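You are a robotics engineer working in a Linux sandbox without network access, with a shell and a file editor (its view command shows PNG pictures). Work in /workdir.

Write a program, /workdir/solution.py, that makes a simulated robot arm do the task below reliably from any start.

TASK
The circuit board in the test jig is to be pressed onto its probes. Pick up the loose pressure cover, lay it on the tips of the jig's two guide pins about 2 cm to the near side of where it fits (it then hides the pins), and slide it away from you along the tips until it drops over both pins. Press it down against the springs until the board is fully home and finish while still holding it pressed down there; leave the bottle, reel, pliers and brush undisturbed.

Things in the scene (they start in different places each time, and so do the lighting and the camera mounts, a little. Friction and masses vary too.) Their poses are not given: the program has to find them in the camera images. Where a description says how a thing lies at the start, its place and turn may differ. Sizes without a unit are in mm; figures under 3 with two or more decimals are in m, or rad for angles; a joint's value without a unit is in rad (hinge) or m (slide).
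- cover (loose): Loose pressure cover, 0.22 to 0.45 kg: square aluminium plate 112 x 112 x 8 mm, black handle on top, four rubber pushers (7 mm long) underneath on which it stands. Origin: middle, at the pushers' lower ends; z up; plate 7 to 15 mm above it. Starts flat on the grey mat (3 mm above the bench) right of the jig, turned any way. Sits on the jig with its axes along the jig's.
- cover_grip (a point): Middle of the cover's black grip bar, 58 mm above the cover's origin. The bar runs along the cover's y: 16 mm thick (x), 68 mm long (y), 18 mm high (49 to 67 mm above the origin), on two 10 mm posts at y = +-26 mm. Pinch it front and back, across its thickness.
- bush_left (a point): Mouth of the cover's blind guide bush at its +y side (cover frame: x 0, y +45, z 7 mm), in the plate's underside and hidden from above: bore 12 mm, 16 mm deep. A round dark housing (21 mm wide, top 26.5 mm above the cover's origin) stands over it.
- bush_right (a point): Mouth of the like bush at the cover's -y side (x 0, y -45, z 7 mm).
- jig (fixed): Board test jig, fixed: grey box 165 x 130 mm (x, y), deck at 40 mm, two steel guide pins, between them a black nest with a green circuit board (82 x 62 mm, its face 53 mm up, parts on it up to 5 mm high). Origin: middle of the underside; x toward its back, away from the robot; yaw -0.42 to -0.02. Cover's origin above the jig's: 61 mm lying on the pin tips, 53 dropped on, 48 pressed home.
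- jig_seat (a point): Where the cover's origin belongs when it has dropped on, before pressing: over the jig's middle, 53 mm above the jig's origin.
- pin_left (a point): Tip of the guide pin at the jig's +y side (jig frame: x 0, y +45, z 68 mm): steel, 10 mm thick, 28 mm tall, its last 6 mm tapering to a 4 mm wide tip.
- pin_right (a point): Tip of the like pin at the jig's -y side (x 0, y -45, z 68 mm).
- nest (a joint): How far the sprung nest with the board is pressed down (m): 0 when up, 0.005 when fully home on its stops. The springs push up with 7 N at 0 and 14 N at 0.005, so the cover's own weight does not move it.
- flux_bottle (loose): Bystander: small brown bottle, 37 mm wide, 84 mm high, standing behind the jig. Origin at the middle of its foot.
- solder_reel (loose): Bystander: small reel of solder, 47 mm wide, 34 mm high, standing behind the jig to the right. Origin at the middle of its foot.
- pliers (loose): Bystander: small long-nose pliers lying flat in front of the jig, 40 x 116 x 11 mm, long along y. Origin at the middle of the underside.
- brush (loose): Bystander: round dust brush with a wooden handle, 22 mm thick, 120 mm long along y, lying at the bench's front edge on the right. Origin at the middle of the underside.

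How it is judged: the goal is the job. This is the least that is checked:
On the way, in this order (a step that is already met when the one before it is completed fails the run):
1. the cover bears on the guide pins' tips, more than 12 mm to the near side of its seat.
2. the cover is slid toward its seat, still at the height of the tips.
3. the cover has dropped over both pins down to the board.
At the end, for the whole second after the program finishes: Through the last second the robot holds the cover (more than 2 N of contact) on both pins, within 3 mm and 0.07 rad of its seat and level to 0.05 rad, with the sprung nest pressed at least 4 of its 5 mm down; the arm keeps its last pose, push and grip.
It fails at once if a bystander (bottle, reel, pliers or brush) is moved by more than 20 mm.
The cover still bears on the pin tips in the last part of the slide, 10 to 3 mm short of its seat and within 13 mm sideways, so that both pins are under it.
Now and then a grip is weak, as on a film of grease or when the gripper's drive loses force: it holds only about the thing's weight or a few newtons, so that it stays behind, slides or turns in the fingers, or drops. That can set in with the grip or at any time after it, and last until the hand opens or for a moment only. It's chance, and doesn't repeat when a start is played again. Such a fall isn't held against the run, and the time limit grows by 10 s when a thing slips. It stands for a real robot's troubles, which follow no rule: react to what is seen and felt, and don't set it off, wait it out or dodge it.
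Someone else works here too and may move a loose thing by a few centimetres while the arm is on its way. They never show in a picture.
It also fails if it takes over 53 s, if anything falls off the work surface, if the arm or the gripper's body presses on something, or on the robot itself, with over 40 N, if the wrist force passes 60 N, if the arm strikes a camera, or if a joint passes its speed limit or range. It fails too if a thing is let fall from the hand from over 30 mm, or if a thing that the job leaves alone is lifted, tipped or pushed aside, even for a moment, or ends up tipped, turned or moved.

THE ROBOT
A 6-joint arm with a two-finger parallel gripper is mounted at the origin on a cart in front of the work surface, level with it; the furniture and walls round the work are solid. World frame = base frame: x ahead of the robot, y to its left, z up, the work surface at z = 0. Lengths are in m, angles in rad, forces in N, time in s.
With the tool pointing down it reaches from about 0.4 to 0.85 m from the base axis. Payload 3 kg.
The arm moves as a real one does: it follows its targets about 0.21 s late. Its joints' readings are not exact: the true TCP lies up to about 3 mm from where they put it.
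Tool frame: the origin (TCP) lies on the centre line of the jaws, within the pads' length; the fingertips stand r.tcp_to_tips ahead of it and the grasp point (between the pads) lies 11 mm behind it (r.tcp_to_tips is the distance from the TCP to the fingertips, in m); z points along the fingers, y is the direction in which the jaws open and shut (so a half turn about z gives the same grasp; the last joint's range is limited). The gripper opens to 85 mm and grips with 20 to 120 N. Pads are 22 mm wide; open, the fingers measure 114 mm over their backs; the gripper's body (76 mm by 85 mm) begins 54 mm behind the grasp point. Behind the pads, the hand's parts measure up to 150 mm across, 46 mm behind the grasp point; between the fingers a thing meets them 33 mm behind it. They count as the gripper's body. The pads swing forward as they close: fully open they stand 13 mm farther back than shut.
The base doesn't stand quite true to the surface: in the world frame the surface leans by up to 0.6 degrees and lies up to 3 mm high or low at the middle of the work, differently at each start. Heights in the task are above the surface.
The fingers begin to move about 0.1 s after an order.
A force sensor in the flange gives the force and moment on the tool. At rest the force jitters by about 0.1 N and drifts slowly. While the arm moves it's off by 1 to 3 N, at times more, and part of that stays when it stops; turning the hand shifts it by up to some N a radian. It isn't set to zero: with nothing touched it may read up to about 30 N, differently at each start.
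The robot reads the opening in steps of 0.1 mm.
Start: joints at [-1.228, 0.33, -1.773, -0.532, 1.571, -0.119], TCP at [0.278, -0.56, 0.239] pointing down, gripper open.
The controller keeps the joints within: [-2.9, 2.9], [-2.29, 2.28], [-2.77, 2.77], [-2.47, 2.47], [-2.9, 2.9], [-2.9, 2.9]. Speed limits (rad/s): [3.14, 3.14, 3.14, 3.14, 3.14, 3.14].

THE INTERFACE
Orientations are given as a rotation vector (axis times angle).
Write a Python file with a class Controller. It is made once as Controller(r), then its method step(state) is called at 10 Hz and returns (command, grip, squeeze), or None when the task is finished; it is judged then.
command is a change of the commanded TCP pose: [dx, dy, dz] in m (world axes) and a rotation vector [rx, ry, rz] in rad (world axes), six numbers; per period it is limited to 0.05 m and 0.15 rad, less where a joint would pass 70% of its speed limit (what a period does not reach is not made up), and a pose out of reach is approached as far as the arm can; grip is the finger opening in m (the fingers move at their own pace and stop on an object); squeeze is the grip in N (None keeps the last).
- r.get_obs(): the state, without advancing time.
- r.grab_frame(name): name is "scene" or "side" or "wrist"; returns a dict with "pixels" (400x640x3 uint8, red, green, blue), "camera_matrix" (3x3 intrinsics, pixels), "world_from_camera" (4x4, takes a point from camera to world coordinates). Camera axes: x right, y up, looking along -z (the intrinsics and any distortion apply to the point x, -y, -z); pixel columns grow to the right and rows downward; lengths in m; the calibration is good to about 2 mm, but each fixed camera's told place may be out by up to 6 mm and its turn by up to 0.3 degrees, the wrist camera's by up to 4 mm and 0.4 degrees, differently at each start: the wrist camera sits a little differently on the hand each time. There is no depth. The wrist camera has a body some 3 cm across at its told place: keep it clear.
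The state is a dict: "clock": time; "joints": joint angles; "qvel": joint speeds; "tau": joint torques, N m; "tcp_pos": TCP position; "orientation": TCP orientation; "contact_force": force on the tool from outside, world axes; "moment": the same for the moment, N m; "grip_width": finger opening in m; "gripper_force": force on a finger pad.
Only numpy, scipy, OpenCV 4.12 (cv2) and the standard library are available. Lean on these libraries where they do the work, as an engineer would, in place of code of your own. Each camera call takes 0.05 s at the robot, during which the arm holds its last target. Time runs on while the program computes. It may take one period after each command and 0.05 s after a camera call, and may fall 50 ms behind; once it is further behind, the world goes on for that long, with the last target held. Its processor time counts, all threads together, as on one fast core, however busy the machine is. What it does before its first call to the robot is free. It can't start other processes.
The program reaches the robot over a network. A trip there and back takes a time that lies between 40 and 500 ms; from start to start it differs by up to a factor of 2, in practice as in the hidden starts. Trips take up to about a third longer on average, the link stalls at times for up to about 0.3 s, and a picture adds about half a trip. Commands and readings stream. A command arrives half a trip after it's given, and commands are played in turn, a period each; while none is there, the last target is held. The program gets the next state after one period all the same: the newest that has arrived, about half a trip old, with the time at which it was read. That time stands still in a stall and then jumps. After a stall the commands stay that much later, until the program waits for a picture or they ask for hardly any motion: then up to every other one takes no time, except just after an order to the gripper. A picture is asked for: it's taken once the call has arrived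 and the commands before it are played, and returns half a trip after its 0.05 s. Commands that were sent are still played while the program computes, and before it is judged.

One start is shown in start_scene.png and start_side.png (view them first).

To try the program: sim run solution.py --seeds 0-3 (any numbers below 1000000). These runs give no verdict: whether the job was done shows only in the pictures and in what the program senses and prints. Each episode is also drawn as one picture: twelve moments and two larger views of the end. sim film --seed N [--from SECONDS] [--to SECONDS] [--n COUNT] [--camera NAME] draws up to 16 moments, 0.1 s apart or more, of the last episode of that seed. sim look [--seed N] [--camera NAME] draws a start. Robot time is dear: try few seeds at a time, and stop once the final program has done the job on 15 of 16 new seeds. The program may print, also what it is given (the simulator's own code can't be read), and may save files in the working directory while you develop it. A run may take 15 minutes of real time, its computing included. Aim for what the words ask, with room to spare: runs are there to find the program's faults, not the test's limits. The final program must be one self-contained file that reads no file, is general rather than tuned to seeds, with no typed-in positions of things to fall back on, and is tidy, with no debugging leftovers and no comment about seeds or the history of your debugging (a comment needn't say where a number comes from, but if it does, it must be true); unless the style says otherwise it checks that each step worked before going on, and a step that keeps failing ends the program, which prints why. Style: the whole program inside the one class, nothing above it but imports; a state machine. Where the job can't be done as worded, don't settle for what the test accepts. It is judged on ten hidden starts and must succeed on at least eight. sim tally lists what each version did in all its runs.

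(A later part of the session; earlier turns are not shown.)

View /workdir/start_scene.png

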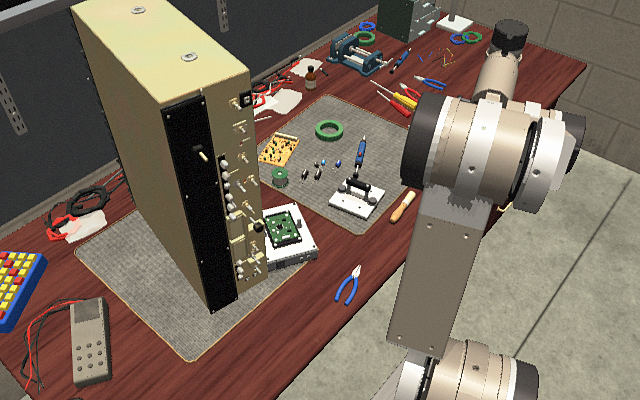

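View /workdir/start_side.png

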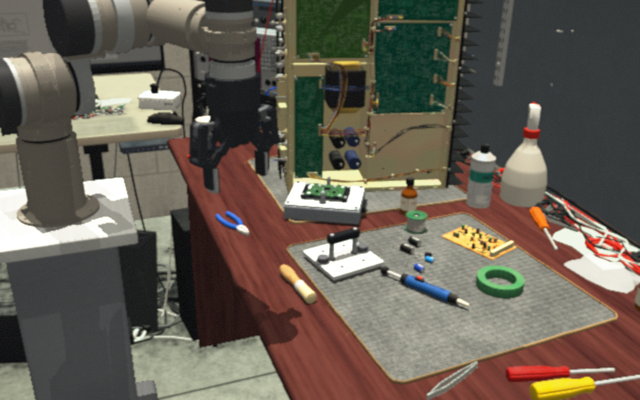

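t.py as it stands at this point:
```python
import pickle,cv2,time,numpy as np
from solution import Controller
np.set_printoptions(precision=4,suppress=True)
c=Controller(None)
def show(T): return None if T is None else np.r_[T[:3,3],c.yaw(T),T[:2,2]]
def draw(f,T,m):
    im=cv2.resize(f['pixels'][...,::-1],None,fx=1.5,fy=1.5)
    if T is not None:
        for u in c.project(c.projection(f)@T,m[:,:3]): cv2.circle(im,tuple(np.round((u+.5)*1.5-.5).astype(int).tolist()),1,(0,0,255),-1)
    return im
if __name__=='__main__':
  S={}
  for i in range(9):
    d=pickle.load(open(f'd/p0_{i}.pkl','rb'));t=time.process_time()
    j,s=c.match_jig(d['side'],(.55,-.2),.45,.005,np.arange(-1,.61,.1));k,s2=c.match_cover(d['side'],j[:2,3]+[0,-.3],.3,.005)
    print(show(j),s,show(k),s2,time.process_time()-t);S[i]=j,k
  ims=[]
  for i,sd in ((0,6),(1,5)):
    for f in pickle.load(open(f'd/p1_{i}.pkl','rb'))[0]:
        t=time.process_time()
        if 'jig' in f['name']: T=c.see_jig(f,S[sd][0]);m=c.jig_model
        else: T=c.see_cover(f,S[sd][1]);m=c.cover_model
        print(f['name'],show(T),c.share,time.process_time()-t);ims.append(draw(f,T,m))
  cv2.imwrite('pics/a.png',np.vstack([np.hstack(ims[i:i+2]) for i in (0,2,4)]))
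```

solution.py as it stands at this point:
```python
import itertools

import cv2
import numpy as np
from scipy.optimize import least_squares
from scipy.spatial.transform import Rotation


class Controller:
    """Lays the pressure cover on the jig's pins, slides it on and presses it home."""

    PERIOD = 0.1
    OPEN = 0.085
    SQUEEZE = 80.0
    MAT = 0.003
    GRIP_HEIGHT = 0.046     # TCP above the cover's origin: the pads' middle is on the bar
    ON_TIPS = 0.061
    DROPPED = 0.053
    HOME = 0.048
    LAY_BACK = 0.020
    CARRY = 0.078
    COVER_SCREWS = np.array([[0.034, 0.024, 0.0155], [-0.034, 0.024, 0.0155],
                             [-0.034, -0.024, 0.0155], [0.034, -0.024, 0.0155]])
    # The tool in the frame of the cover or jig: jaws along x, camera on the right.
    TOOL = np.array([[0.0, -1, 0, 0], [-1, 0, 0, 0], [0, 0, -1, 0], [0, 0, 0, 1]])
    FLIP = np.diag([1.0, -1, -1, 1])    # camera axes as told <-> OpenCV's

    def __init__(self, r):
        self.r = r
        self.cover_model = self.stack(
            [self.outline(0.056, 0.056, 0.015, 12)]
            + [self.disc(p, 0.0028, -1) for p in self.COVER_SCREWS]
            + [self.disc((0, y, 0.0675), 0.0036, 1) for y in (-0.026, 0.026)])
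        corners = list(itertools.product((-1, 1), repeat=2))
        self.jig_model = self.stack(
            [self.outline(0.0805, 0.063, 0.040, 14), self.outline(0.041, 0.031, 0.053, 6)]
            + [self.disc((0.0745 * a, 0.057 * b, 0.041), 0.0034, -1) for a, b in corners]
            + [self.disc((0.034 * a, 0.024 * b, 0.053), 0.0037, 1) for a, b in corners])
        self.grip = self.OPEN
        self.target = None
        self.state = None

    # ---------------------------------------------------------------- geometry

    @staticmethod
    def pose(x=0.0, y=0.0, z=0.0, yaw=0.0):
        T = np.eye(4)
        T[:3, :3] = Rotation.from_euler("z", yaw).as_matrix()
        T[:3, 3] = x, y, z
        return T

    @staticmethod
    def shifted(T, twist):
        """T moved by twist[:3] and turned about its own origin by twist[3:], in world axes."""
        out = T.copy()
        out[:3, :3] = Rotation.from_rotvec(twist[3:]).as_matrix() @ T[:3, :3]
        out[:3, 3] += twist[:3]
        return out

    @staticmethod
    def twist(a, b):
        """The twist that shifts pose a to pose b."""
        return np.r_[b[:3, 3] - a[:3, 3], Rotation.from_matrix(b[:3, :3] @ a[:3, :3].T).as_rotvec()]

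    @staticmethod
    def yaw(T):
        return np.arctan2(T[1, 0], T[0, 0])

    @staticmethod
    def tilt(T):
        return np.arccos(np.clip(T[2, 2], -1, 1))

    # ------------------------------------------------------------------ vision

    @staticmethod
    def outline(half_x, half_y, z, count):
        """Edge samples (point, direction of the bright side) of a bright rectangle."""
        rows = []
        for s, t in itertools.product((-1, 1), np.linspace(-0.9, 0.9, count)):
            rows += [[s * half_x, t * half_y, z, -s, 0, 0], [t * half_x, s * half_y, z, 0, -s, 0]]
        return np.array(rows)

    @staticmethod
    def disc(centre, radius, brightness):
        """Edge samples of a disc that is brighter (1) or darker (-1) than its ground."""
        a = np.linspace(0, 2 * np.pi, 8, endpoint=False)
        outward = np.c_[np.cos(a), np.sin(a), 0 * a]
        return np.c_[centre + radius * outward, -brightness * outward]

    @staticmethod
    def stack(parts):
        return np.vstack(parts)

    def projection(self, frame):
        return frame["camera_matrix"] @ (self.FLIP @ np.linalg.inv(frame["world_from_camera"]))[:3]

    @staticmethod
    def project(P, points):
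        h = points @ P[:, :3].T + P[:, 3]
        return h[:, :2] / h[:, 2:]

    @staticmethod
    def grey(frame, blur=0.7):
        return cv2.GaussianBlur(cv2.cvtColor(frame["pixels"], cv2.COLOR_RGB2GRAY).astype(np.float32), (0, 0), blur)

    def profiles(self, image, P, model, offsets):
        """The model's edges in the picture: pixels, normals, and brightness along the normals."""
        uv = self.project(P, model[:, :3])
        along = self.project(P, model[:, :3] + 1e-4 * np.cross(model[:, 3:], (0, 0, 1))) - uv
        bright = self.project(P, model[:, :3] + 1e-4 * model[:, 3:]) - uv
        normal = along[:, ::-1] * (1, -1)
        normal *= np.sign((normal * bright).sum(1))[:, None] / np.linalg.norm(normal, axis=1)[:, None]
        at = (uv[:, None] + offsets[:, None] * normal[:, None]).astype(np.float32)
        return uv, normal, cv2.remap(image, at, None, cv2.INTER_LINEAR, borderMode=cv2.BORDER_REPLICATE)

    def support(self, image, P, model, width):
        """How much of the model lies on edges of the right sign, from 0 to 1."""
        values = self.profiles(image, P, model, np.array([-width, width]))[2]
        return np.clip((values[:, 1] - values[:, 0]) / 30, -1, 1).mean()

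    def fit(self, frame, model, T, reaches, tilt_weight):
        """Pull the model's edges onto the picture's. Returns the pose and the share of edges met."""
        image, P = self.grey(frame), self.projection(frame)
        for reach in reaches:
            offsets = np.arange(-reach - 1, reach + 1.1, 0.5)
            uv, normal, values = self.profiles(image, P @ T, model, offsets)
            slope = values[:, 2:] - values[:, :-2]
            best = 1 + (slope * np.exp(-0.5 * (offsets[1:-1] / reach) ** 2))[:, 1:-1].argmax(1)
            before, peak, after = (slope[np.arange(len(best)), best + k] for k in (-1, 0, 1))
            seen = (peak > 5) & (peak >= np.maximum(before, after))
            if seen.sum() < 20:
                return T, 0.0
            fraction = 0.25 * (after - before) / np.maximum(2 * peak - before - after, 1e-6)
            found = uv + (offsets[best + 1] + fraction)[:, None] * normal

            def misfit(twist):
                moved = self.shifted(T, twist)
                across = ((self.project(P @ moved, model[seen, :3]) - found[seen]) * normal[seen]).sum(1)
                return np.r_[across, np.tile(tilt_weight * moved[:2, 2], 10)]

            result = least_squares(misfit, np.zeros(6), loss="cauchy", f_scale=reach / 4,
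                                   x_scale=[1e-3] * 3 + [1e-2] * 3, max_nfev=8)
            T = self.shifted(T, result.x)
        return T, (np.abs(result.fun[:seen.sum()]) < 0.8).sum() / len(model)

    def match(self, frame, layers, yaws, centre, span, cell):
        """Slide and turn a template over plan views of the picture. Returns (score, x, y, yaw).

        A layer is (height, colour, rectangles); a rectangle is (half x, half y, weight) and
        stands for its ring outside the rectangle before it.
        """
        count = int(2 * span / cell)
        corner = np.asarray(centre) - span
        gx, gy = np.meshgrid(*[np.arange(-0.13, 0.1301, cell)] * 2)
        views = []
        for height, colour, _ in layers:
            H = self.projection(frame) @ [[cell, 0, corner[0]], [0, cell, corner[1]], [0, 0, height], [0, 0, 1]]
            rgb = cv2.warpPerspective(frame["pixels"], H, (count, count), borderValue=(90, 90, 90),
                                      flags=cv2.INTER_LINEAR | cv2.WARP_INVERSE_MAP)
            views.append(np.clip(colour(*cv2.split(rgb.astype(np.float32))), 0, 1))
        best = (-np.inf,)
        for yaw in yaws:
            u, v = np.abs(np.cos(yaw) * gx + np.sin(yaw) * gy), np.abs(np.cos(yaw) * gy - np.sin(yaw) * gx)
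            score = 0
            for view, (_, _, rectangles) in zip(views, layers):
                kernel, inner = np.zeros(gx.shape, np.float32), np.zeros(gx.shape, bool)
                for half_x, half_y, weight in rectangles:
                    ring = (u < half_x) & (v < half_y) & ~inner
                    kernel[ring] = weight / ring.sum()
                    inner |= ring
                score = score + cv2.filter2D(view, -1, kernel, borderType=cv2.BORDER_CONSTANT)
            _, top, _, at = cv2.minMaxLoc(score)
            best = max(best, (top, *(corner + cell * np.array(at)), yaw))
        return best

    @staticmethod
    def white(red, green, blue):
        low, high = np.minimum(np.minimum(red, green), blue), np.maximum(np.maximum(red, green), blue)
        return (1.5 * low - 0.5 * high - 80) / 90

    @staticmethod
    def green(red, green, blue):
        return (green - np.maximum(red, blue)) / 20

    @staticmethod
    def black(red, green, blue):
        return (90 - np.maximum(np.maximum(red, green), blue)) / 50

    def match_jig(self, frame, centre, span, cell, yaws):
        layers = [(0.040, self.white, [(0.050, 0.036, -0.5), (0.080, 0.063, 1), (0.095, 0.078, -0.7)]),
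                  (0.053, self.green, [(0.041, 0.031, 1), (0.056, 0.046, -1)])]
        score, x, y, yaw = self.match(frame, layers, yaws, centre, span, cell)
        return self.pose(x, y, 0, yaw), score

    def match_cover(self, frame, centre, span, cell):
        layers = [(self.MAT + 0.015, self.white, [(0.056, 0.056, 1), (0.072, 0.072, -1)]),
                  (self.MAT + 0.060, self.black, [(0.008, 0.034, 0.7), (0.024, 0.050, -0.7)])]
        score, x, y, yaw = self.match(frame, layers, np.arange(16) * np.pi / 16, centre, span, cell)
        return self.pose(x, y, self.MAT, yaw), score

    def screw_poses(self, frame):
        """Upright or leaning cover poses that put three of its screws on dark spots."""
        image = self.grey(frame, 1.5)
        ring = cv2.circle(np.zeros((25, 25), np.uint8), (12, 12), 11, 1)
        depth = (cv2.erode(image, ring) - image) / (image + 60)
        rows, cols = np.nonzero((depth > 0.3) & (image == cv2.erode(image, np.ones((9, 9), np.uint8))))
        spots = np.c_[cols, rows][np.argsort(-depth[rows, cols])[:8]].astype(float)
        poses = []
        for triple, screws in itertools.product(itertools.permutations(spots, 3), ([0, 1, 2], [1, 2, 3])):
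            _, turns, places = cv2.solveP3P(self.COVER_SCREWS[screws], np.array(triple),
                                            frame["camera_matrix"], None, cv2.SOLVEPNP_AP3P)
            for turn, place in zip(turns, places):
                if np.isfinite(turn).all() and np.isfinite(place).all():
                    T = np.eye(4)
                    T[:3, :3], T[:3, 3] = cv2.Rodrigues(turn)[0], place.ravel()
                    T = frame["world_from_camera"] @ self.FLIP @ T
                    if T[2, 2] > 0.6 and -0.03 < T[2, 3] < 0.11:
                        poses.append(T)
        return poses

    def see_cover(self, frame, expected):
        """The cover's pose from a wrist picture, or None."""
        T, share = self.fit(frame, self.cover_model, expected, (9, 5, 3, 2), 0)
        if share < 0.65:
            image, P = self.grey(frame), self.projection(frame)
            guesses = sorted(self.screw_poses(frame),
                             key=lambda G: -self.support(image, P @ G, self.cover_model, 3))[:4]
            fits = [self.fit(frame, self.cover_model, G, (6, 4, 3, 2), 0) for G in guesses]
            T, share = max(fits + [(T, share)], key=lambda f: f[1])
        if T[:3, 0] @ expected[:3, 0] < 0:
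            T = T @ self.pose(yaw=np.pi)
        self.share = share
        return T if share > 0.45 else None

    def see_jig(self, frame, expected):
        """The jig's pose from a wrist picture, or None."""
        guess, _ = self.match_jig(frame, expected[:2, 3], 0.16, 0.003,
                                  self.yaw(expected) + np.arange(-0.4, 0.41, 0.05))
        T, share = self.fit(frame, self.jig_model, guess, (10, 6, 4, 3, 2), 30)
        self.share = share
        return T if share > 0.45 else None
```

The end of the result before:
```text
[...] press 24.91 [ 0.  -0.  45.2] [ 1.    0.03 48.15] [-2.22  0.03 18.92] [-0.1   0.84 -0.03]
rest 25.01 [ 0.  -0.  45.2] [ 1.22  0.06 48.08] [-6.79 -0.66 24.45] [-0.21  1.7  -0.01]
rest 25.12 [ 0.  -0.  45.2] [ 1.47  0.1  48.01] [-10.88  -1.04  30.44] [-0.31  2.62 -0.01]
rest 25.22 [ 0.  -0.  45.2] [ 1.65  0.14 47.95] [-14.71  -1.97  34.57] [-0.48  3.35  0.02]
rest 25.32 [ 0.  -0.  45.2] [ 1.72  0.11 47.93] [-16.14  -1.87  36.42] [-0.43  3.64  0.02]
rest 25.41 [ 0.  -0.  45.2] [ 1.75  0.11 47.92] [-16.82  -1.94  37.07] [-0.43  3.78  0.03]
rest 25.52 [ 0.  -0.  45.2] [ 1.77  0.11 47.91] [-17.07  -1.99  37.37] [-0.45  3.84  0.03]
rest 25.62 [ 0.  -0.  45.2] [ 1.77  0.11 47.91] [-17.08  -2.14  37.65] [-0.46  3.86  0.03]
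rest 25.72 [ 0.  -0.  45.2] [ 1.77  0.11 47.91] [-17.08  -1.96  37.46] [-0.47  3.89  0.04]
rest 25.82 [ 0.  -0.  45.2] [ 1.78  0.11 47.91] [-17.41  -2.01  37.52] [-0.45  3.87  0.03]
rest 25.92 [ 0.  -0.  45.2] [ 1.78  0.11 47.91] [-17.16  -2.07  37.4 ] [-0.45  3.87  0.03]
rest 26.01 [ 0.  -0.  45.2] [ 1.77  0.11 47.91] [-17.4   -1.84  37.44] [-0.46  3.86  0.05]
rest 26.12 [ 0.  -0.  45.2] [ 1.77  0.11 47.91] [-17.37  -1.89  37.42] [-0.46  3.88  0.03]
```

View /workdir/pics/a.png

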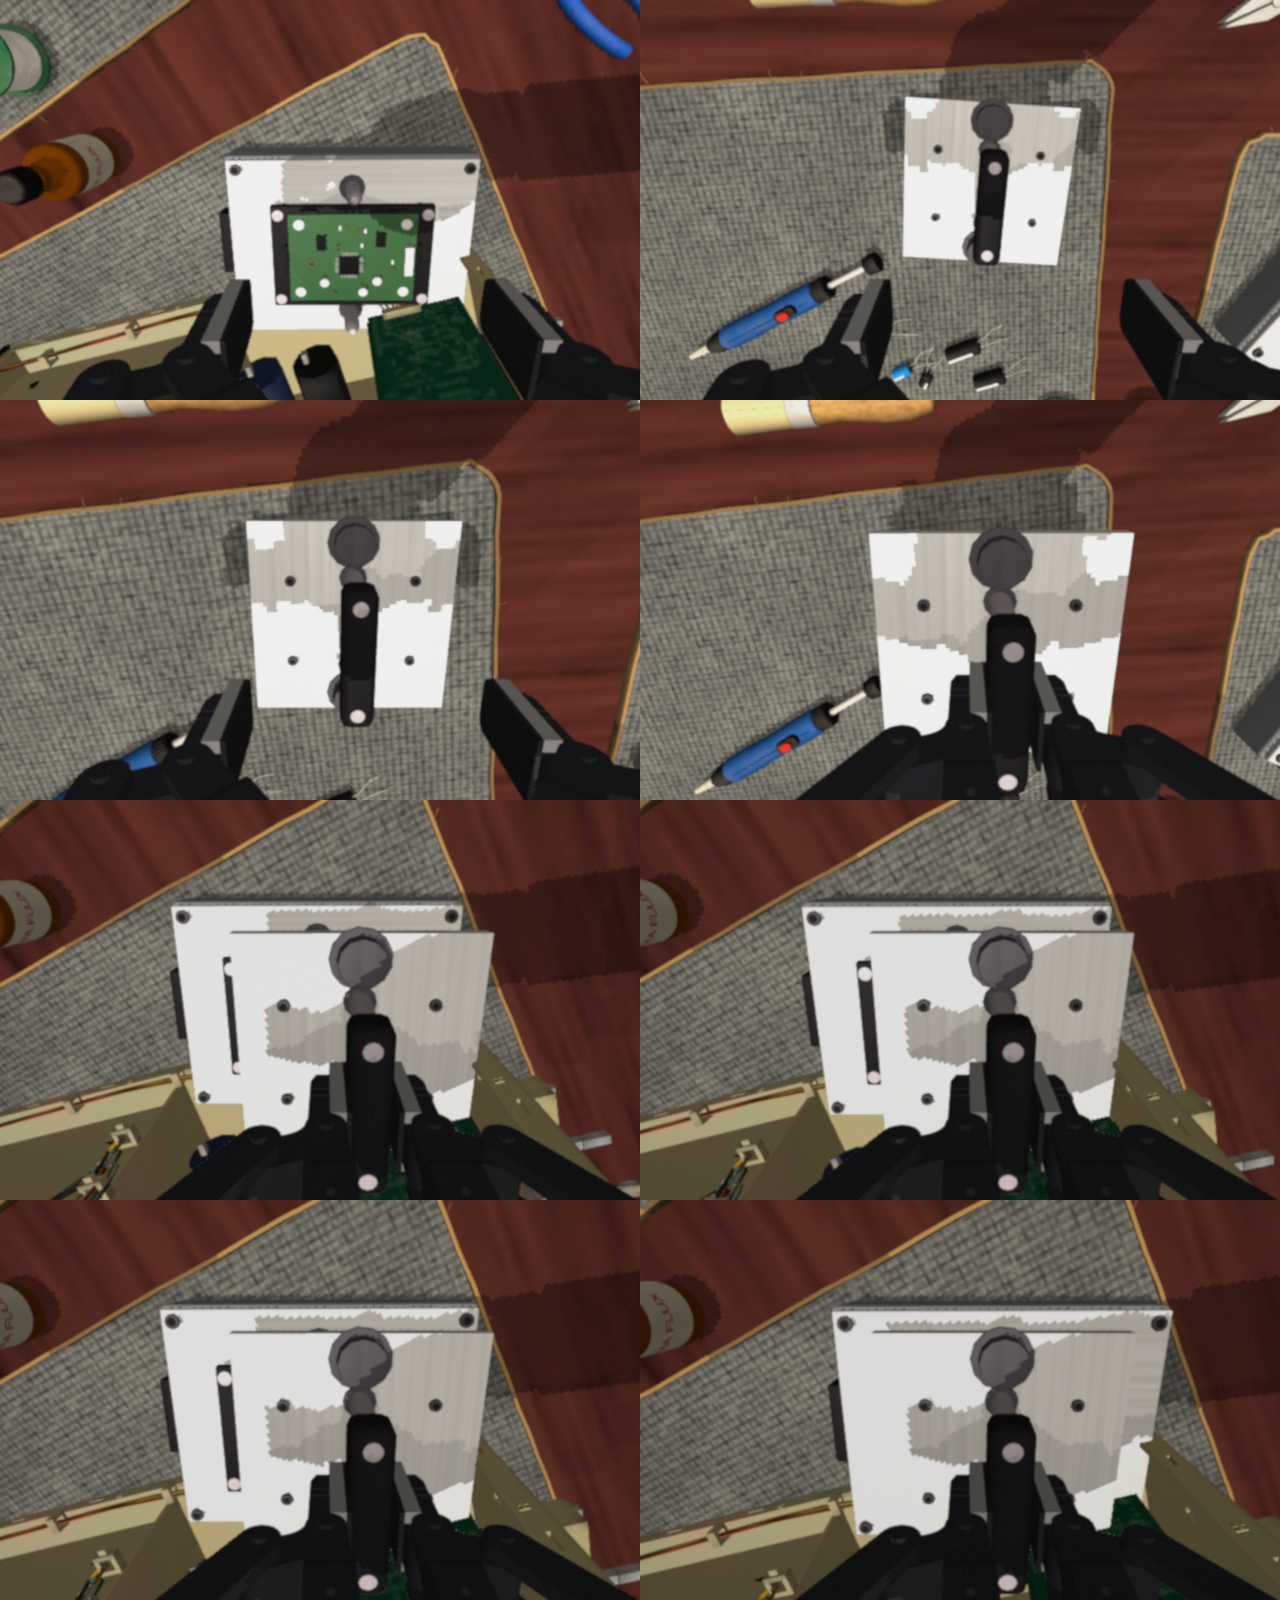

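```bash
cd /workdir; cat > solution.py <<'E'
import collections
import itertools

import cv2
import numpy as np
from scipy.optimize import least_squares
from scipy.spatial.transform import Rotation


class Controller:
    """Lays the pressure cover on the jig's pin tips, slides it over the pins and presses it home.

    A state machine: each state is a generator that yields one command per period and returns
    the next state. The usual order is

        survey, measure_jig, approach, grasp, lift, carry, hover, lay, slide, drop, press, confirm

    and search, set_down, back_off and regrip recover from a moved, slipped or fallen cover.
    Poses are 4x4 matrices. The jig and the held cover are both measured with the wrist camera
    at the same turn of the hand, so that camera's mounting error cancels between them.
    """

    PERIOD = 0.1
    MAX_VISITS = 6

    # Gripper.
    OPEN = 0.085
    AJAR = 0.045
    SQUEEZE = 70.0
    BAR_WIDTHS = (0.010, 0.021)

    # Heights of the TCP above the cover's origin: first look, last look, pads round the bar.
    APPROACH = (0.140, 0.085, 0.046)

    # Heights of the cover's origin above the bench.
    MAT = 0.003
    CARRY = 0.088
    HOVER = 0.067
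    ON_TIPS = 0.061
    DROPPED = 0.053
    HOME = 0.048

    # Places along the jig's x: where the glide down to the tips starts and where it lands.
    GLIDE_X = -0.030
    LAY_X = -0.020

    # Forces.
    TOUCH = 2.5
    SLIDE_PUSH = 7.0
    HOME_PUSH = 22.0
    BUMP = 16.0

    COVER_SCREWS = np.array([[0.034, 0.024, 0.0155], [-0.034, 0.024, 0.0155],
                             [-0.034, -0.024, 0.0155], [0.034, -0.024, 0.0155]])
    # The tool in the frame of the cover or the jig: pointing down, jaws along x, camera at -y.
    TOOL = np.array([[0.0, -1, 0, 0], [-1, 0, 0, 0], [0, 0, -1, 0], [0, 0, 0, 1]])
    # Turns the given camera axes into OpenCV's, and back.
    CV_AXES = np.diag([1.0, -1, -1, 1])

    def __init__(self, r):
        self.r = r
        self.cover_marks = np.vstack([self.disc(p, 0.0028, -1) for p in self.COVER_SCREWS]
                                     + [self.disc((0, y, 0.0675), 0.0036, 1) for y in (-0.026, 0.026)])
        self.cover_model = np.vstack([self.cover_marks, self.outline(0.056, 0.056, 0.015, 12)])
        corners = list(itertools.product((-1, 1), repeat=2))
        self.jig_model = np.vstack(
            [self.outline(0.0805, 0.063, 0.040, 14), self.outline(0.041, 0.031, 0.053, 6)]
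            + [self.disc((0.0745 * a, 0.057 * b, 0.041), 0.0034, -1) for a, b in corners]
            + [self.disc((0.034 * a, 0.024 * b, 0.053), 0.0037, 1) for a, b in corners])

        self.obs = None
        self.stalled = False        # no new reading has arrived in this period
        self.target = None          # commanded TCP pose
        self.grip = self.OPEN
        self.mount = None           # wrist camera in the tool frame
        self.jig = None
        self.cover = None           # where the cover was last seen
        self.rest = None            # where the cover last stood flat on the bench
        self.good_hold = np.linalg.inv(self.pose(z=self.APPROACH[-1]) @ self.TOOL)
        self.hold = self.good_hold  # the cover in the tool frame
        self.zero = None            # force reading with nothing touched
        self.visits = collections.Counter()
        self.running = self.survey()

    def step(self, state):
        self.stalled = self.obs is not None and state["clock"] <= self.obs["clock"]
        self.obs = state
        while True:
            try:
                return next(self.running), self.grip, self.SQUEEZE
            except StopIteration as end:
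                following = end.value
            if following is None:
                return None
            self.visits[following.__name__] += 1
            if self.visits[following.__name__] > self.MAX_VISITS:
                return self.report(f"giving up: '{following.__name__}' keeps failing")
            self.running = following()

    def report(self, message, following=None):
        print(f"{self.obs['clock']:.1f} s: {message}")
        return following

    # ------------------------------------------------------------------ states

    def survey(self):
        """Find the jig and the cover roughly with the side camera."""
        self.target = self.tcp()
        self.mount = np.linalg.inv(self.target) @ self.r.grab_frame("wrist")["world_from_camera"]
        frame = self.r.grab_frame("side")
        self.jig = self.match_jig(frame, (0.6, 0.0), 0.55, 0.005, np.arange(-1.1, 0.7, 0.1))
        if self.jig is not None:
            self.cover = self.match_cover(frame, self.jig[:2, 3] - (0, 0.3), 0.3)
        yield from self.wait(1)
        if self.cover is None:
            return self.report("the side camera does not show both jig and cover", self.survey)
        self.cover = self.facing(self.cover)
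        return self.measure_jig

    def measure_jig(self):
        """Measure the jig from above, with the hand turned as it will be when laying the cover."""
        yield from self.move(self.level(self.jig) @ self.pose(y=-0.04, z=0.15) @ self.TOOL)
        jig = self.see_jig((yield from self.look()))
        if jig is None:
            return self.report("the wrist camera does not show the jig", self.measure_jig)
        distance, angle = self.apart(self.jig, jig)
        self.jig = jig
        return self.approach if distance < 0.025 and angle < 0.06 else self.measure_jig

    def approach(self):
        """Come down round the grip bar in stages, looking at each, since the cover may be moved."""
        stage = 0
        for _ in range(8):
            goal = self.cover @ self.pose(z=self.APPROACH[stage] - self.APPROACH[-1])
            if not (yield from self.move(goal @ np.linalg.inv(self.good_hold), 0.12 if stage else 0.35)):
                return self.report("the hand met something on its way to the cover", self.search)
            seen = self.see_cover((yield from self.look()), self.cover)
            if seen is None or not self.can_turn_to(seen, 0.15):
                return self.report("the cover is not where it was", self.search)
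            distance, angle = self.apart(self.cover, seen)
            self.cover = seen
            if stage == 0 or (distance < 0.005 and angle < 0.06):
                stage += 1
            elif stage == 2:
                yield from self.move(self.target @ self.pose(z=self.APPROACH[2] - self.APPROACH[1]), 0.12)
                stage = 1
            if stage == len(self.APPROACH):
                return self.grasp
        return self.report("the hand does not get lined up with the cover", self.search)

    def grasp(self):
        if self.tilt(self.cover) < 0.04 and self.cover[2, 3] < 0.02:
            self.rest = self.cover
        if not (yield from self.close()):
            return self.report("the fingers did not close on the bar", self.search)
        self.hold = self.good_hold
        return self.lift

    def lift(self):
        """Raise the cover and check that it came along unshifted."""
        rise = max(self.CARRY - self.cover[2, 3], 0.03)
        yield from self.move(self.target @ self.pose(z=-rise), 0.2, guard=False)
        seen = yield from self.look_at_hand()
        if not self.holding():
            return self.report("the cover stayed behind", self.search)
        shift = self.twist(self.good_hold, self.hold)
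        slipped = np.linalg.norm(shift[[0, 2]]) > 0.005 or np.linalg.norm(shift[3:]) > 0.07
        if self.rest is not None and (not seen or slipped or self.grip_is_weak()):
            return self.report("the cover is badly held", self.set_down)
        # The jaws centre the bar, so its apparent offset between them is the camera's error.
        self.good_hold = self.shifted(self.good_hold, shift * (0, 1, 0, 0, 0, 0))
        return self.carry

    def carry(self):
        arrived = yield from self.move(self.hand_at((self.GLIDE_X, 0, self.CARRY)), 0.3)
        seen = arrived and (yield from self.look_at_hand())
        if not self.holding():
            return self.report("the cover fell on the way", self.search)
        if not seen:
            return self.report("the cover did not arrive over the jig", self.back_off)
        if self.apart(self.good_hold, self.hold)[1] > 0.3:
            return self.report("the cover has turned in the fingers", self.set_down)
        return self.hover

    def hover(self):
        """Bring the cover level, just above the tips, and measure again how it is held."""
        before = self.hold
        arrived = yield from self.move(self.hand_at((self.GLIDE_X, 0, self.HOVER)), 0.06)
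        if not (arrived and (yield from self.look_at_hand())):
            return self.report("the cover is not hanging free over the pins", self.back_off)
        distance, angle = self.apart(before, self.hold)
        if distance > 0.003 or angle > 0.03:
            return self.report("the cover shifted in the fingers", self.hover)
        yield from self.tare()
        return self.lay

    def lay(self):
        """Glide down onto the tips. Landing forwards takes up the joints' play before the slide."""
        slope = (self.LAY_X - self.GLIDE_X) / (self.HOVER - self.ON_TIPS)
        while self.force()[2] < self.TOUCH:
            gap = self.felt()[2] - self.ON_TIPS
            if gap < -0.0025 or not self.holding():
                return self.report("no pin tips felt under the cover", self.back_off)
            down = np.clip(0.1 * gap, 0.00012, 0.0004)
            ahead = np.clip(self.LAY_X + 0.002 - self.aim()[0], 0, slope * down)
            yield self.nudge(ahead, 0, -down)
        return self.slide

    def slide(self):
        """Slide along the tips under a light, steady push until they no longer carry the cover."""
        floor = self.aim()[2] - 0.002
        while self.aim()[0] < 0.003:
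            push = self.force()[2]
            if not self.holding() or np.linalg.norm(self.force()[:2]) > self.BUMP:
                return self.report("the cover does not slide", self.back_off)
            if push < self.TOUCH and self.felt()[0] > -0.006:
                break
            yield self.nudge(0.0006, 0, max(1e-5 * (push - self.SLIDE_PUSH), floor - self.aim()[2]))
        return self.drop

    def drop(self):
        """Let the cover down over the pins to the board, and see that it is there."""
        for _ in range(30):
            push = self.force()[2]
            if self.felt()[2] < self.DROPPED + 0.001:
                break
            down = 0.0005 if push < self.TOUCH else 1.5e-5 * (self.SLIDE_PUSH + 3 - push)
            yield self.nudge(np.clip(-self.aim()[0], -0.0006, 0.0006), 0, -down)
        if not ((yield from self.look_at_hand()) and self.on_pins(self.ON_TIPS - 0.004)):
            return self.report("the cover did not drop over the pins", self.back_off)
        return self.press

    def press(self):
        """Push against the springs until the stops are felt, giving way to the pins sideways."""
        for _ in range(80):
            force = self.force()
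            if not self.holding() or self.grip_is_weak() or self.felt()[2] < self.HOME - 0.002:
                return self.report("the fingers slip on the bar", self.regrip)
            if force[2] > self.HOME_PUSH - 3:
                return self.confirm
            give = 2e-5 * (force[:2] - np.clip(force[:2], -3, 3))
            yield self.nudge(*give, -min(2e-5 * (self.HOME_PUSH - force[2]), 0.0004))
        return self.report("the push does not build up", self.regrip)

    def confirm(self):
        """Finish, still pushing, if both the picture and the force say that the board is home."""
        seen = yield from self.look_at_hand()
        if self.force()[2] < self.HOME_PUSH - 5 or self.grip_is_weak():
            return self.report("the push has faded", self.press)
        if not (seen and self.on_pins(self.HOME + 0.001)):
            return self.report("the cover is not seen to be home", self.regrip)
        return self.report(f"done: holding the board home with {self.force()[2]:.0f} N")

    def regrip(self):
        """Let go of the cover, which the pins now keep, and take a fresh grip on it."""
        yield from self.release(self.AJAR)
        seen = self.see_cover((yield from self.look()), self.jig @ self.pose(z=self.DROPPED))
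        if seen is not None:
            self.cover = seen
        if seen is None or not self.on_pins(self.ON_TIPS - 0.004):
            return self.report("the cover is not on the pins", self.search)
        self.hold = self.good_hold
        yield from self.move(self.cover @ np.linalg.inv(self.hold), 0.06)
        yield from self.wait(3)
        yield from self.tare()
        if not (yield from self.close()):
            return self.report("the fingers did not close on the bar", self.regrip)
        return self.press

    def back_off(self):
        """Raise the cover clear of the pins for a new try."""
        if self.holding():
            rise = max(self.CARRY - self.aim()[2], 0.01)
            yield from self.move(self.pose(z=rise) @ self.target, 0.1, guard=False)
            yield from self.look_at_hand()
        if not self.holding():
            return self.report("the cover has left the hand", self.search)
        return self.set_down if self.visits["back_off"] % 2 == 0 else self.carry

    def set_down(self):
        """Stand a badly held cover back where it stood and open the hand."""
        for height, speed in ((self.CARRY, 0.3), (0.015, 0.15), (0.001, 0.02)):
            goal = self.rest @ self.pose(z=height) @ np.linalg.inv(self.hold)
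            if height == self.CARRY and np.linalg.norm((goal - self.target)[:2, 3]) < 0.04:
                continue
            arrived = yield from self.move(goal, speed)
            yield from self.look_at_hand()
            if not self.holding():
                return self.report("the cover has left the hand", self.search)
            if not arrived:
                break
        if self.felt_pose()[2, 3] > self.rest[2, 3] + 0.025:
            return self.report("the cover is still too high to let go", self.back_off)
        yield from self.release(self.OPEN)
        self.cover = self.level(self.felt_pose())
        return self.approach

    def search(self):
        """With the hand empty, rise and look for the cover, first round where it was last known."""
        yield from self.release(self.OPEN)
        yield from self.move(self.target @ self.pose(z=-0.05), 0.2, guard=False)
        guess = self.cover
        for camera in ("side", "scene", None):
            above = self.pose(*guess[:2, 3], 0.19, self.yaw(self.jig)) @ self.pose(y=-0.03)
            yield from self.move(above @ self.TOOL)
            seen = self.see_cover((yield from self.look()), guess)
            if seen is not None:
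                self.cover = self.facing(seen)
                return self.approach
            if camera:
                found = self.match_cover(self.r.grab_frame(camera), self.cover[:2, 3], 0.25)
                guess = guess if found is None else found
        return self.report("giving up: no camera shows the cover with its handle up")

    # ------------------------------------------------------- motion and sensing

    def go(self, goal):
        command, self.target = self.twist(self.target, goal), goal
        return command

    def nudge(self, *change):
        """A small step in the jig's axes; none while the readings stand still."""
        return self.go(self.target if self.stalled else self.pose(*self.jig[:3, :3] @ change) @ self.target)

    def wait(self, periods):
        for _ in range(periods):
            yield np.zeros(6)

    def move(self, goal, speed=0.35, guard=True):
        """Move smoothly to goal. A guarded move stops, returning False, at a bump or a lost cover."""
        start, twist = self.target, self.twist(self.target, goal)
        force, loaded = self.obs["contact_force"], self.holding()
        distance, angle = self.apart(start, goal)
        periods = int(np.pi / 2 * max(distance / speed, angle / 1.3) / self.PERIOD) + 3
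        for share in 0.5 - 0.5 * np.cos(np.linspace(0, np.pi, periods + 1)[1:]):
            if guard and np.linalg.norm(self.obs["contact_force"] - force) > self.BUMP:
                yield from self.retreat(start)
                return False
            if guard and loaded and not self.holding():
                self.cover = self.felt_pose()
                return False
            yield self.go(self.shifted(start, share * twist))
        return True

    def retreat(self, start):
        """Take the target back from an obstacle, to a little short of where the arm is."""
        back = self.twist(self.tcp(), start)
        share = min(0.004 / (np.linalg.norm(back[:3]) + 1e-6), 1)
        yield from self.move(self.shifted(self.tcp(), share * back), 0.5, guard=False)

    def close(self):
        """Close the fingers; True if they stop at the bar's thickness."""
        self.grip = 0.0
        for _ in range(16):
            yield from self.wait(1)
            if self.obs["grip_width"] < self.BAR_WIDTHS[1] and self.obs["gripper_force"] > 0:
                break
        yield from self.wait(2)
        return self.holding()

    def release(self, width):
        self.grip = width
        for _ in range(14):
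            if self.obs["grip_width"] > min(width - 0.005, 0.05):
                break
            yield from self.wait(1)

    def tare(self):
        readings = []
        for _ in range(2):
            yield from self.wait(1)
            readings.append(self.obs["contact_force"])
        self.zero = np.mean(readings, axis=0)

    def look(self):
        """Let the arm come to rest and take a wrist picture."""
        yield from self.wait(4)
        frame = self.r.grab_frame("wrist")
        self.obs = self.r.get_obs()
        return frame

    def look_at_hand(self):
        """Measure how the cover sits in the fingers; False if it is not seen there."""
        frame = yield from self.look()
        hand = frame["world_from_camera"] @ np.linalg.inv(self.mount)
        seen = self.see_cover(frame, hand @ self.hold)
        if seen is None:
            return False
        self.cover = seen
        if self.holding():
            self.hold = np.linalg.inv(hand) @ seen
        return self.holding()

    def holding(self):
        return self.grip == 0 and self.BAR_WIDTHS[0] < self.obs["grip_width"] < self.BAR_WIDTHS[1]

    def grip_is_weak(self):
        return self.obs["gripper_force"] < 0.3 * self.SQUEEZE

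    def tcp(self):
        return self.shifted(np.eye(4), np.r_[self.obs["tcp_pos"], self.obs["orientation"]])

    def force(self):
        """The force on the tool, in the jig's axes."""
        return (self.obs["contact_force"] - self.zero) @ self.jig[:3, :3]

    def felt_pose(self):
        """The held cover's pose, going by the arm's readings."""
        return self.tcp() @ self.hold

    def felt(self):
        """The held cover's place in the jig's frame, going by the arm's readings."""
        return (np.linalg.inv(self.jig) @ self.felt_pose())[:3, 3]

    def aim(self):
        """The held cover's commanded place in the jig's frame."""
        return (np.linalg.inv(self.jig) @ self.target @ self.hold)[:3, 3]

    def hand_at(self, place):
        """The TCP pose that puts the held cover square to the jig at this place in its frame."""
        return self.jig @ self.pose(*place) @ np.linalg.inv(self.hold)

    def on_pins(self, below):
        """Whether the cover was last seen square over its seat, and lower than this height."""
        seen = np.linalg.inv(self.jig) @ self.cover
        return np.hypot(*seen[:2, 3]) < 0.004 and seen[2, 3] < below and self.apart(np.eye(4), seen)[1] < 0.08

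    def can_turn_to(self, cover, slack=0.0):
        """Whether this is the one of the cover's two like ways round to take it by.

        That way keeps the last joint in range and the camera off the jig's left side.
        """
        bearing = np.arctan2(cover[1, 3], cover[0, 3])
        middle = max(self.yaw(self.jig), bearing + 0.4)
        return np.cos(self.yaw(cover) - middle) >= -slack

    def facing(self, cover):
        return cover if self.can_turn_to(cover) else cover @ self.pose(yaw=np.pi)

    # ---------------------------------------------------------------- geometry

    @staticmethod
    def pose(x=0.0, y=0.0, z=0.0, yaw=0.0):
        T = np.eye(4)
        T[:3, :3] = Rotation.from_euler("z", yaw).as_matrix()
        T[:3, 3] = x, y, z
        return T

    @staticmethod
    def shifted(T, twist):
        """T moved by twist[:3] and turned about its own origin by the rotation vector twist[3:]."""
        out = T.copy()
        out[:3, :3] = Rotation.from_rotvec(twist[3:]).as_matrix() @ T[:3, :3]
        out[:3, 3] += twist[:3]
        return out

    @staticmethod
    def twist(a, b):
        """The twist that shifts pose a to pose b."""
        return np.r_[b[:3, 3] - a[:3, 3], Rotation.from_matrix(b[:3, :3] @ a[:3, :3].T).as_rotvec()]

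    def apart(self, a, b):
        """The distance and the angle between two poses."""
        return np.linalg.norm(self.twist(a, b).reshape(2, 3), axis=1)

    @staticmethod
    def yaw(T):
        return np.arctan2(T[1, 0], T[0, 0])

    @staticmethod
    def tilt(T):
        return np.arccos(np.clip(T[2, 2], -1, 1))

    def level(self, T):
        return self.pose(*T[:3, 3], self.yaw(T))

    # ------------------------------------------- vision: rough template matches

    def match(self, frame, layers, yaws, centre, span, cell):
        """Slide and turn a template over plan views of the picture. Returns (score, x, y, yaw).

        A layer is (height, colour, rectangles); a rectangle is (half x, half y, weight) and
        stands for its part outside the rectangles before it.
        """
        count = int(2 * span / cell)
        corner = np.asarray(centre) - span
        half = int(0.13 / cell)
        gx, gy = np.meshgrid(*[cell * np.arange(-half, half + 1)] * 2)
        views = []
        for height, colour, _ in layers:
            plane = [[cell, 0, corner[0]], [0, cell, corner[1]], [0, 0, height], [0, 0, 1]]
            rgb = cv2.warpPerspective(frame["pixels"], self.projection(frame) @ plane, (count, count),
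                                      flags=cv2.INTER_LINEAR | cv2.WARP_INVERSE_MAP, borderValue=(90, 90, 90))
            views.append(np.clip(colour(*cv2.split(rgb.astype(np.float32))), 0, 1))
        best = (-np.inf,)
        for yaw in yaws:
            u = np.abs(np.cos(yaw) * gx + np.sin(yaw) * gy)
            v = np.abs(np.cos(yaw) * gy - np.sin(yaw) * gx)
            score = 0
            for view, (_, _, rectangles) in zip(views, layers):
                kernel, inner = np.zeros(gx.shape, np.float32), np.zeros(gx.shape, bool)
                for half_x, half_y, weight in rectangles:
                    ring = (u < half_x) & (v < half_y) & ~inner
                    kernel[ring] = weight / ring.sum()
                    inner |= ring
                score = score + cv2.filter2D(view, -1, kernel, borderType=cv2.BORDER_CONSTANT)
            _, top, _, at = cv2.minMaxLoc(score)
            best = max(best, (top, *(corner + cell * np.array(at)), yaw))
        return best

    @staticmethod
    def white(*rgb):
        return (1.5 * np.min(rgb, axis=0) - 0.5 * np.max(rgb, axis=0) - 80) / 90

    @staticmethod
    def green(red, green, blue):
        return (green - np.maximum(red, blue)) / 20

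    @staticmethod
    def black(*rgb):
        return (90 - np.max(rgb, axis=0)) / 50

    def match_jig(self, frame, centre, span, cell, yaws):
        """The pose of a pale deck with a green board in its middle, or None."""
        layers = [(0.040, self.white, [(0.050, 0.036, -0.5), (0.080, 0.063, 1), (0.095, 0.078, -0.7)]),
                  (0.053, self.green, [(0.041, 0.031, 1), (0.056, 0.046, -1)])]
        score, x, y, yaw = self.match(frame, layers, yaws, centre, span, cell)
        return self.pose(x, y, 0, yaw) if score > 0.5 else None

    def match_cover(self, frame, centre, span):
        """The pose of a pale square with a black bar above it, or None."""
        layers = [(self.MAT + 0.015, self.white, [(0.056, 0.056, 1), (0.072, 0.072, -1)]),
                  (self.MAT + 0.060, self.black, [(0.008, 0.034, 0.7), (0.024, 0.050, -0.7)])]
        score, x, y, yaw = self.match(frame, layers, np.arange(16) * np.pi / 16, centre, span, 0.005)
        return self.pose(x, y, self.MAT, yaw) if score > 0.4 else None

    # --------------------------------------------------- vision: fine edge fits

    @staticmethod
    def outline(half_x, half_y, z, count):
        """Edge samples (point, direction of the bright side) of a bright rectangle."""
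        rows = []
        for s, t in itertools.product((-1, 1), np.linspace(-0.9, 0.9, count)):
            rows += [[s * half_x, t * half_y, z, -s, 0, 0], [t * half_x, s * half_y, z, 0, -s, 0]]
        return np.array(rows)

    @staticmethod
    def disc(centre, radius, brightness):
        """Edge samples of a disc that is brighter (1) or darker (-1) than its ground."""
        angles = np.linspace(0, 2 * np.pi, 8, endpoint=False)
        outward = np.c_[np.cos(angles), np.sin(angles), np.zeros(8)]
        return np.c_[centre + radius * outward, -brightness * outward]

    def projection(self, frame):
        return frame["camera_matrix"] @ (self.CV_AXES @ np.linalg.inv(frame["world_from_camera"]))[:3]

    @staticmethod
    def project(P, points):
        h = points @ P[:, :3].T + P[:, 3]
        return h[:, :2] / h[:, 2:]

    @staticmethod
    def grey(frame, blur=0.7):
        image = cv2.cvtColor(frame["pixels"], cv2.COLOR_RGB2GRAY).astype(np.float32)
        return cv2.GaussianBlur(image, (0, 0), blur)

    def profiles(self, image, P, model, offsets):
        """The model's edges in the picture: pixels, normals, and brightness along the normals."""
        uv = self.project(P, model[:, :3])
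        along = self.project(P, model[:, :3] + 1e-4 * np.cross(model[:, 3:], (0, 0, 1))) - uv
        bright = self.project(P, model[:, :3] + 1e-4 * model[:, 3:]) - uv
        normal = along[:, ::-1] * (1, -1)
        normal *= (np.sign((normal * bright).sum(1)) / np.linalg.norm(normal, axis=1))[:, None]
        at = (uv[:, None] + offsets[:, None] * normal[:, None]).astype(np.float32)
        return uv, normal, cv2.remap(image, at, None, cv2.INTER_LINEAR, borderMode=cv2.BORDER_REPLICATE)

    def support(self, image, P, model, width=1.5):
        """How much of the model lies within width pixels of edges of the right sign, up to 1."""
        values = self.profiles(image, P, model, np.array([-width, width]))[2]
        return np.clip((values[:, 1] - values[:, 0]) / 30, -1, 1).mean()

    def fit(self, image, P, model, T, reaches, levelling=0.0):
        """Pull the model's edges onto the picture's, looking less far (in pixels) in each round."""
        for reach in reaches:
            offsets = np.arange(-reach - 1, reach + 1.1, 0.5)
            uv, normal, values = self.profiles(image, P @ T, model, offsets)
            slope = values[:, 2:] - values[:, :-2]
            best = 1 + (slope * np.exp(-0.5 * (offsets[1:-1] / reach) ** 2))[:, 1:-1].argmax(1)
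            before, peak, after = (slope[np.arange(len(best)), best + k] for k in (-1, 0, 1))
            seen = (peak > 5) & (peak >= np.maximum(before, after))
            if seen.sum() < 20:
                break
            fraction = 0.25 * (after - before) / np.maximum(2 * peak - before - after, 1e-6)
            found = uv + (offsets[best + 1] + fraction)[:, None] * normal

            def misfit(twist):
                moved = self.shifted(T, twist)
                across = ((self.project(P @ moved, model[:, :3]) - found) * normal).sum(1)
                return np.r_[across[seen], np.tile(levelling * moved[:2, 2], 10)]

            T = self.shifted(T, least_squares(misfit, np.zeros(6), loss="cauchy", f_scale=reach / 4,
                                              x_scale=[1e-3] * 3 + [1e-2] * 3, max_nfev=8).x)
        return T

    def screw_poses(self, frame):
        """Upright or leaning cover poses that put three of its screws on dark spots."""
        image = self.grey(frame, 1.5)
        ring = cv2.circle(np.zeros((21, 21), np.uint8), (10, 10), 9, 1)
        depth = (cv2.erode(image, ring) - image) / (image + 60)
        rows, cols = np.nonzero((depth > 0.3) & (image == cv2.erode(image, np.ones((9, 9), np.uint8))))
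        spots = np.c_[cols, rows][np.argsort(-depth[rows, cols])[:9]].astype(float)
        for triple, screws in itertools.product(itertools.permutations(spots, 3), ([0, 1, 2], [1, 2, 3])):
            _, turns, places = cv2.solveP3P(self.COVER_SCREWS[screws], np.array(triple),
                                            frame["camera_matrix"], None, cv2.SOLVEPNP_AP3P)
            for turn, place in zip(turns, places):
                if np.isfinite(turn).all() and np.isfinite(place).all():
                    T = np.eye(4)
                    T[:3, :3], T[:3, 3] = cv2.Rodrigues(turn)[0], place.ravel()
                    T = frame["world_from_camera"] @ self.CV_AXES @ T
                    if T[2, 2] > 0.5 and -0.03 < T[2, 3] < 0.12:
                        yield T

    def see_cover(self, frame, expected):
        """The cover's pose in a wrist picture, the same way round as expected, or None."""
        image, P = self.grey(frame), self.projection(frame)

        def marks(T):
            return self.support(image, P @ T, self.cover_marks)

        fits = [self.fit(image, P, self.cover_model, expected, reaches) for reaches in ((3, 2, 2), (9, 5, 3, 2))]
        if max(map(marks, fits)) < 0.75:
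            guesses = sorted(self.screw_poses(frame), key=lambda T: -self.support(image, P @ T, self.cover_model, 3))
            fits += [self.fit(image, P, self.cover_model, T, (6, 4, 3, 2)) for T in guesses[:4]]
        best = max(fits, key=lambda T: marks(T) + self.support(image, P @ T, self.cover_model))
        if marks(best) < 0.55:
            return None
        return best if best[:3, 0] @ expected[:3, 0] > 0 else best @ self.pose(yaw=np.pi)

    def see_jig(self, frame):
        """The jig's pose in a wrist picture, or None."""
        guess = self.match_jig(frame, self.jig[:2, 3], 0.16, 0.003, self.yaw(self.jig) + np.arange(-0.4, 0.41, 0.05))
        if guess is None:
            return None
        image, P = self.grey(frame), self.projection(frame)
        jig = self.fit(image, P, self.jig_model, guess, (10, 6, 4, 3, 2), levelling=30)
        return jig if self.support(image, P @ jig, self.jig_model) > 0.45 else None
E
cat > devtail.py <<'E'

import pickle,os,time
Base=Controller
class Controller(Base):
    def __init__(s,r):
        super().__init__(r); s.log=[]; s.fr=[]; s.last=None; s.id=len(os.listdir('r')); os.mkdir('r/%d'%s.id) if not os.path.exists('r/%d'%s.id) else None
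        s.fn='r/%d/%d.pkl'%(s.id,time.time_ns()%10**6); print('log',s.fn); np.set_printoptions(precision=1,suppress=True,linewidth=200); s.mx={}
    def step(s,st):
        try: out=super().step(st)
        except Exception:
            s.save(); raise
        n=s.running.__name__
        f=s.force() if s.zero is not None else np.zeros(3)
        s.log.append((n,s.obs,f,s.felt() if s.jig is not None else None,s.aim() if s.jig is not None else None,s.zero))
        if out is None or st['clock']>52 and len(s.log)%10==0: s.save()
        return s.inject(n,out) if out is not None else None
    def inject(s,n,out): return out
    def save(s): pickle.dump((s.fr,s.log,s.jig),open(s.fn,'wb'))
    def v(s,T): return np.r_[T[:3,3],Rotation.from_matrix(T[:3,:3]).as_rotvec()]*1e3
    def see_cover(s,f,e):
        T=super().see_cover(f,e); n=s.running.__name__; s.fr.append((n,f,e,T))
        if T is None: print('  ',n,'%.1f'%s.obs['clock'],None)
        elif VERB or n in('confirm','drop'): print('  ',n,'%.1f'%s.obs['clock'],s.v(np.linalg.inv(s.jig)@T),'hand',s.v(s.TOOL@s.mount@np.linalg.inv(f['world_from_camera'])@T),'%.2f'%s.support(s.grey(f),s.projection(f)@T,s.cover_marks),'w %.1f g %.0f'%(s.obs['grip_width']*1e3,s.obs['gripper_force']))
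        return T
    def see_jig(s,f):
        T=super().see_jig(f); s.fr.append(('jig',f,s.jig,T))
        if T is not None and VERB: print('   jig',s.v(T),'%.2f'%s.support(s.grey(f),s.projection(f)@T,s.jig_model))
        return T
E
mkdir -p r; cat > mk.sh <<'E'
(cat solution.py; echo "VERB=${1:-1}"; cat devtail.py; [ -n "$2" ] && cat $2) > dev.py; true
E
cat > l.py <<'E'
import pickle,sys,glob,numpy as np
np.set_printoptions(precision=1,suppress=True,linewidth=200)
fr,log,j=pickle.load(open(glob.glob(f'r/{sys.argv[1]}*' if '/' in sys.argv[1] else f'r/{sys.argv[1]}/*')[0],'rb'))
for n,o,f,felt,aim,z in log:
    if n in sys.argv[2:]: print(n,'%.2f'%o['clock'],aim*1e3,felt*1e3,f,'%.1f %.0f'%(o['grip_width']*1e3,o['gripper_force']))
E
cat > t2.py <<'E'
import pickle,numpy as np
from solution import Controller
c=Controller(None)
for i in range(9):
    d=pickle.load(open(f'd/p0_{i}.pkl','rb'))
    j=c.match_jig(d['side'],(.6,0),.55,.005,np.arange(-1.1,.7,.1));k=c.match_cover(d['side'],j[:2,3]-[0,.3],.3);print(j[:2,3],c.yaw(j),k[:2,3])
E
python3 t2.py && sh mk.sh && sim run dev.py --seeds 0-2
```

```text
[ 0.495 -0.245] -0.6999999999999997 [ 0.475 -0.42 ]
[ 0.565 -0.18 ] -0.2999999999999994 [ 0.485 -0.505]
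[ 0.495 -0.13 ] -0.5999999999999996 [ 0.515 -0.395]
[ 0.47 -0.2 ] -0.3999999999999994 [ 0.51 -0.41]
[ 0.56 -0.2 ] -0.49999999999999956 [ 0.47 -0.43]
[ 0.445 -0.105] -0.49999999999999956 [ 0.47 -0.44]
[ 0.585 -0.125] -0.49999999999999956 [ 0.505 -0.41 ]
[ 0.43 -0.12] -0.49999999999999956 [ 0.45 -0.44]
[ 0.44 -0.16] -0.3999999999999994 [ 0.46  -0.405]
seed 0: ran (27.5 s, 0.27 s of it while the program computed)
  peaks (forces smoothed over 0.04 s; joint_speed as a share of its limit): {'wrist_N': 25.81, 'joint_speed': 0.47}
  printed:
    log r/0/963023.pkl
       jig [ 499.2 -240.8    2.4    3.5   -1.6 -629.7] 0.90
       jig [ 498.9 -241.1    2.9    3.    -3.1 -631.4] 0.88
       approach 5.2 [  85.3 -147.     2.7    5.     2.7  773. ] hand [   4.7    8.3 -138.3    8.4   -3.5  141. ] 1.00 w 85.0 g 0
       approach 6.8 [  84.7 -147.2    2.     5.4    4.7  771.9] hand [ -0.5   0.7 -86.5   2.5   1.6  -0.6] 1.00 w 85.0 g 0
       approach 8.2 [  84.5 -147.2    1.8    5.4    4.6  772.9] hand [ -0.4   0.3 -47.    0.8   0.4  -0.4] 1.00 w 85.0 g 0
       lift 10.5 [  83.7 -147.8   84.2    5.1    1.9  773.5] hand [ -1.6   0.2 -47.1  -1.5  -2.7   1.5] 0.92 w 14.8 g 68
       carry 12.3 [-28.9  -0.6  89.    1.4  -0.1   2.5] hand [ -1.6   0.3 -47.    0.7  -3.3   2.3] 0.92 w 14.8 g 68
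       hover 13.6 [-29.8  -0.1  67.8   0.9  -0.4  -1.7] hand [ -1.6   0.4 -46.9   2.8  -3.7   0.6] 0.91 w 14.8 g 68
       drop 21.6 [ 0.9  0.2 52.4  2.4  6.3  1. ] hand [ -2.1   0.7 -47.4   4.    5.1   3.5] 0.92 w 14.8 g 70
       confirm 26.2 [ 0.8  0.1 47.3  1.1  4.1  1.6] hand [ -2.4   0.6 -47.3   2.3  11.7   4.1] 0.92 w 14.8 g 72
    26.2 s: done: holding the board home with 26 N
seed 1: ran (27.08 s, 0.13 s of it while the program computed)
  peaks (forces smoothed over 0.04 s; joint_speed as a share of its limit): {'wrist_N': 23.55, 'joint_speed': 0.32}
  printed:
    log r/1/37468.pkl
       jig [ 569.2 -161.9   -1.8   -2.1    6.4 -256.8] 0.85
       approach 5.3 [   4.3 -334.1    3.3    3.     2.2  184.9] hand [  -0.8   19.2 -141.3    2.9    8.8  124.3] 1.00 w 85.0 g 0
       approach 7.0 [   4.  -333.6    3.     3.2    3.8  185.1] hand [ -0.3   0.9 -86.1   1.7   1.5   0.4] 1.00 w 85.0 g 0
       approach 8.3 [   3.9 -333.5    2.8    2.1    3.8  185.4] hand [ -0.3   0.3 -47.    0.1   0.   -0.1] 1.00 w 85.0 g 0
       lift 10.7 [   6.4 -332.9   87.7    4.3    3.9  186.5] hand [  2.3   0.4 -47.    2.2  -1.7  -0.3] 0.91 w 14.9 g 68
       carry 13.2 [-29.7  -0.2  88.6  -1.3   3.5   1. ] hand [  2.2   0.5 -47.    1.5   1.7   0.4] 0.92 w 14.9 g 68
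       hover 14.5 [-29.7   0.1  67.6  -3.1  -0.4   0.2] hand [  2.3   0.5 -47.2   0.3   1.2  -0.2] 0.92 w 14.9 g 68
       drop 22.6 [ 1.  -0.1 52.5 -2.7  3.1  0.3] hand [  1.8   0.7 -47.6   0.8   7.3   0.3] 0.92 w 14.9 g 69
       confirm 25.8 [ 1.1 -0.1 47.6 -0.9  1.9  0.9] hand [  1.6   0.8 -47.6   3.1   9.2   0.9] 0.92 w 14.9 g 72
    25.8 s: done: holding the board home with 26 N
seed 2: ran (34.53 s, 0.12 s of it while the program computed)
  peaks (forces smoothed over 0.04 s; joint_speed as a share of its limit): {'wrist_N': 33.86, 'joint_speed': 0.39}; upsets: ['cover was moved 19 mm at 4.2 s']
  printed:
    log r/2/718219.pkl
       jig [ 492.  -141.4   -1.8    5.6    5.1 -604.9] 0.90
       approach 5.2 [ 182.8 -190.     3.9    1.3    1.7 -498.7] hand [  16.4   12.4 -143.4    3.     9.6 -122.5] 1.00 w 85.0 g 0
       approach 6.9 [ 183.5 -189.6    3.3    1.6    1.6 -498.9] hand [  0.1   0.9 -86.3   1.7   0.   -0.5] 1.00 w 85.0 g 0
       approach 8.3 [ 183.6 -189.3    3.     2.8    1.8 -498.9] hand [ -0.6   0.3 -47.4   2.1   1.1   0.2] 1.00 w 85.0 g 0
       lift 10.6 [ 182.3 -188.6   90.5    0.4    6.1 -500.3] hand [ -1.1   0.3 -47.1  -0.6   2.7  -1.4] 0.91 w 14.9 g 68
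       carry 12.9 [-29.6  -0.1  88.6   1.5   0.2  -0.5] hand [ -1.2   0.6 -47.1   1.4   2.5  -1. ] 0.91 w 14.9 g 68
       hover 14.2 [-29.9  -0.2  67.6  -3.3   1.9   1.5] hand [ -1.2   0.5 -47.2  -1.1   4.3  -0.5] 0.92 w 14.9 g 68
       drop 22.5 [ 1.1  0.1 51.8 -0.6  8.4  2.3] hand [ -1.9   0.7 -47.5   1.8  14.4   0.9] 0.92 w 14.9 g 70
    25.9 s: the fingers slip on the bar
       regrip 26.8 [ 0.9  0.  53.1 -1.3 -0.1  1. ] hand [  0.4   1.1 -38.1   1.5   3.3  -0.4] 0.61 w 45.0 g 0
       confirm 33.2 [ 1.2  0.2 47.8  0.1  0.9  2.6] hand [ -1.9   0.7 -46.7   0.5  14.    2.4] 0.92 w 14.9 g 73
    33.2 s: done: holding the board home with 30 N
seed 0 drawn, picture: /workdir/pics/film_16_0.png
seed 1 drawn, picture: /workdir/pics/film_16_1.png
seed 2 drawn, picture: /workdir/pics/film_16_2.png
3 run
```

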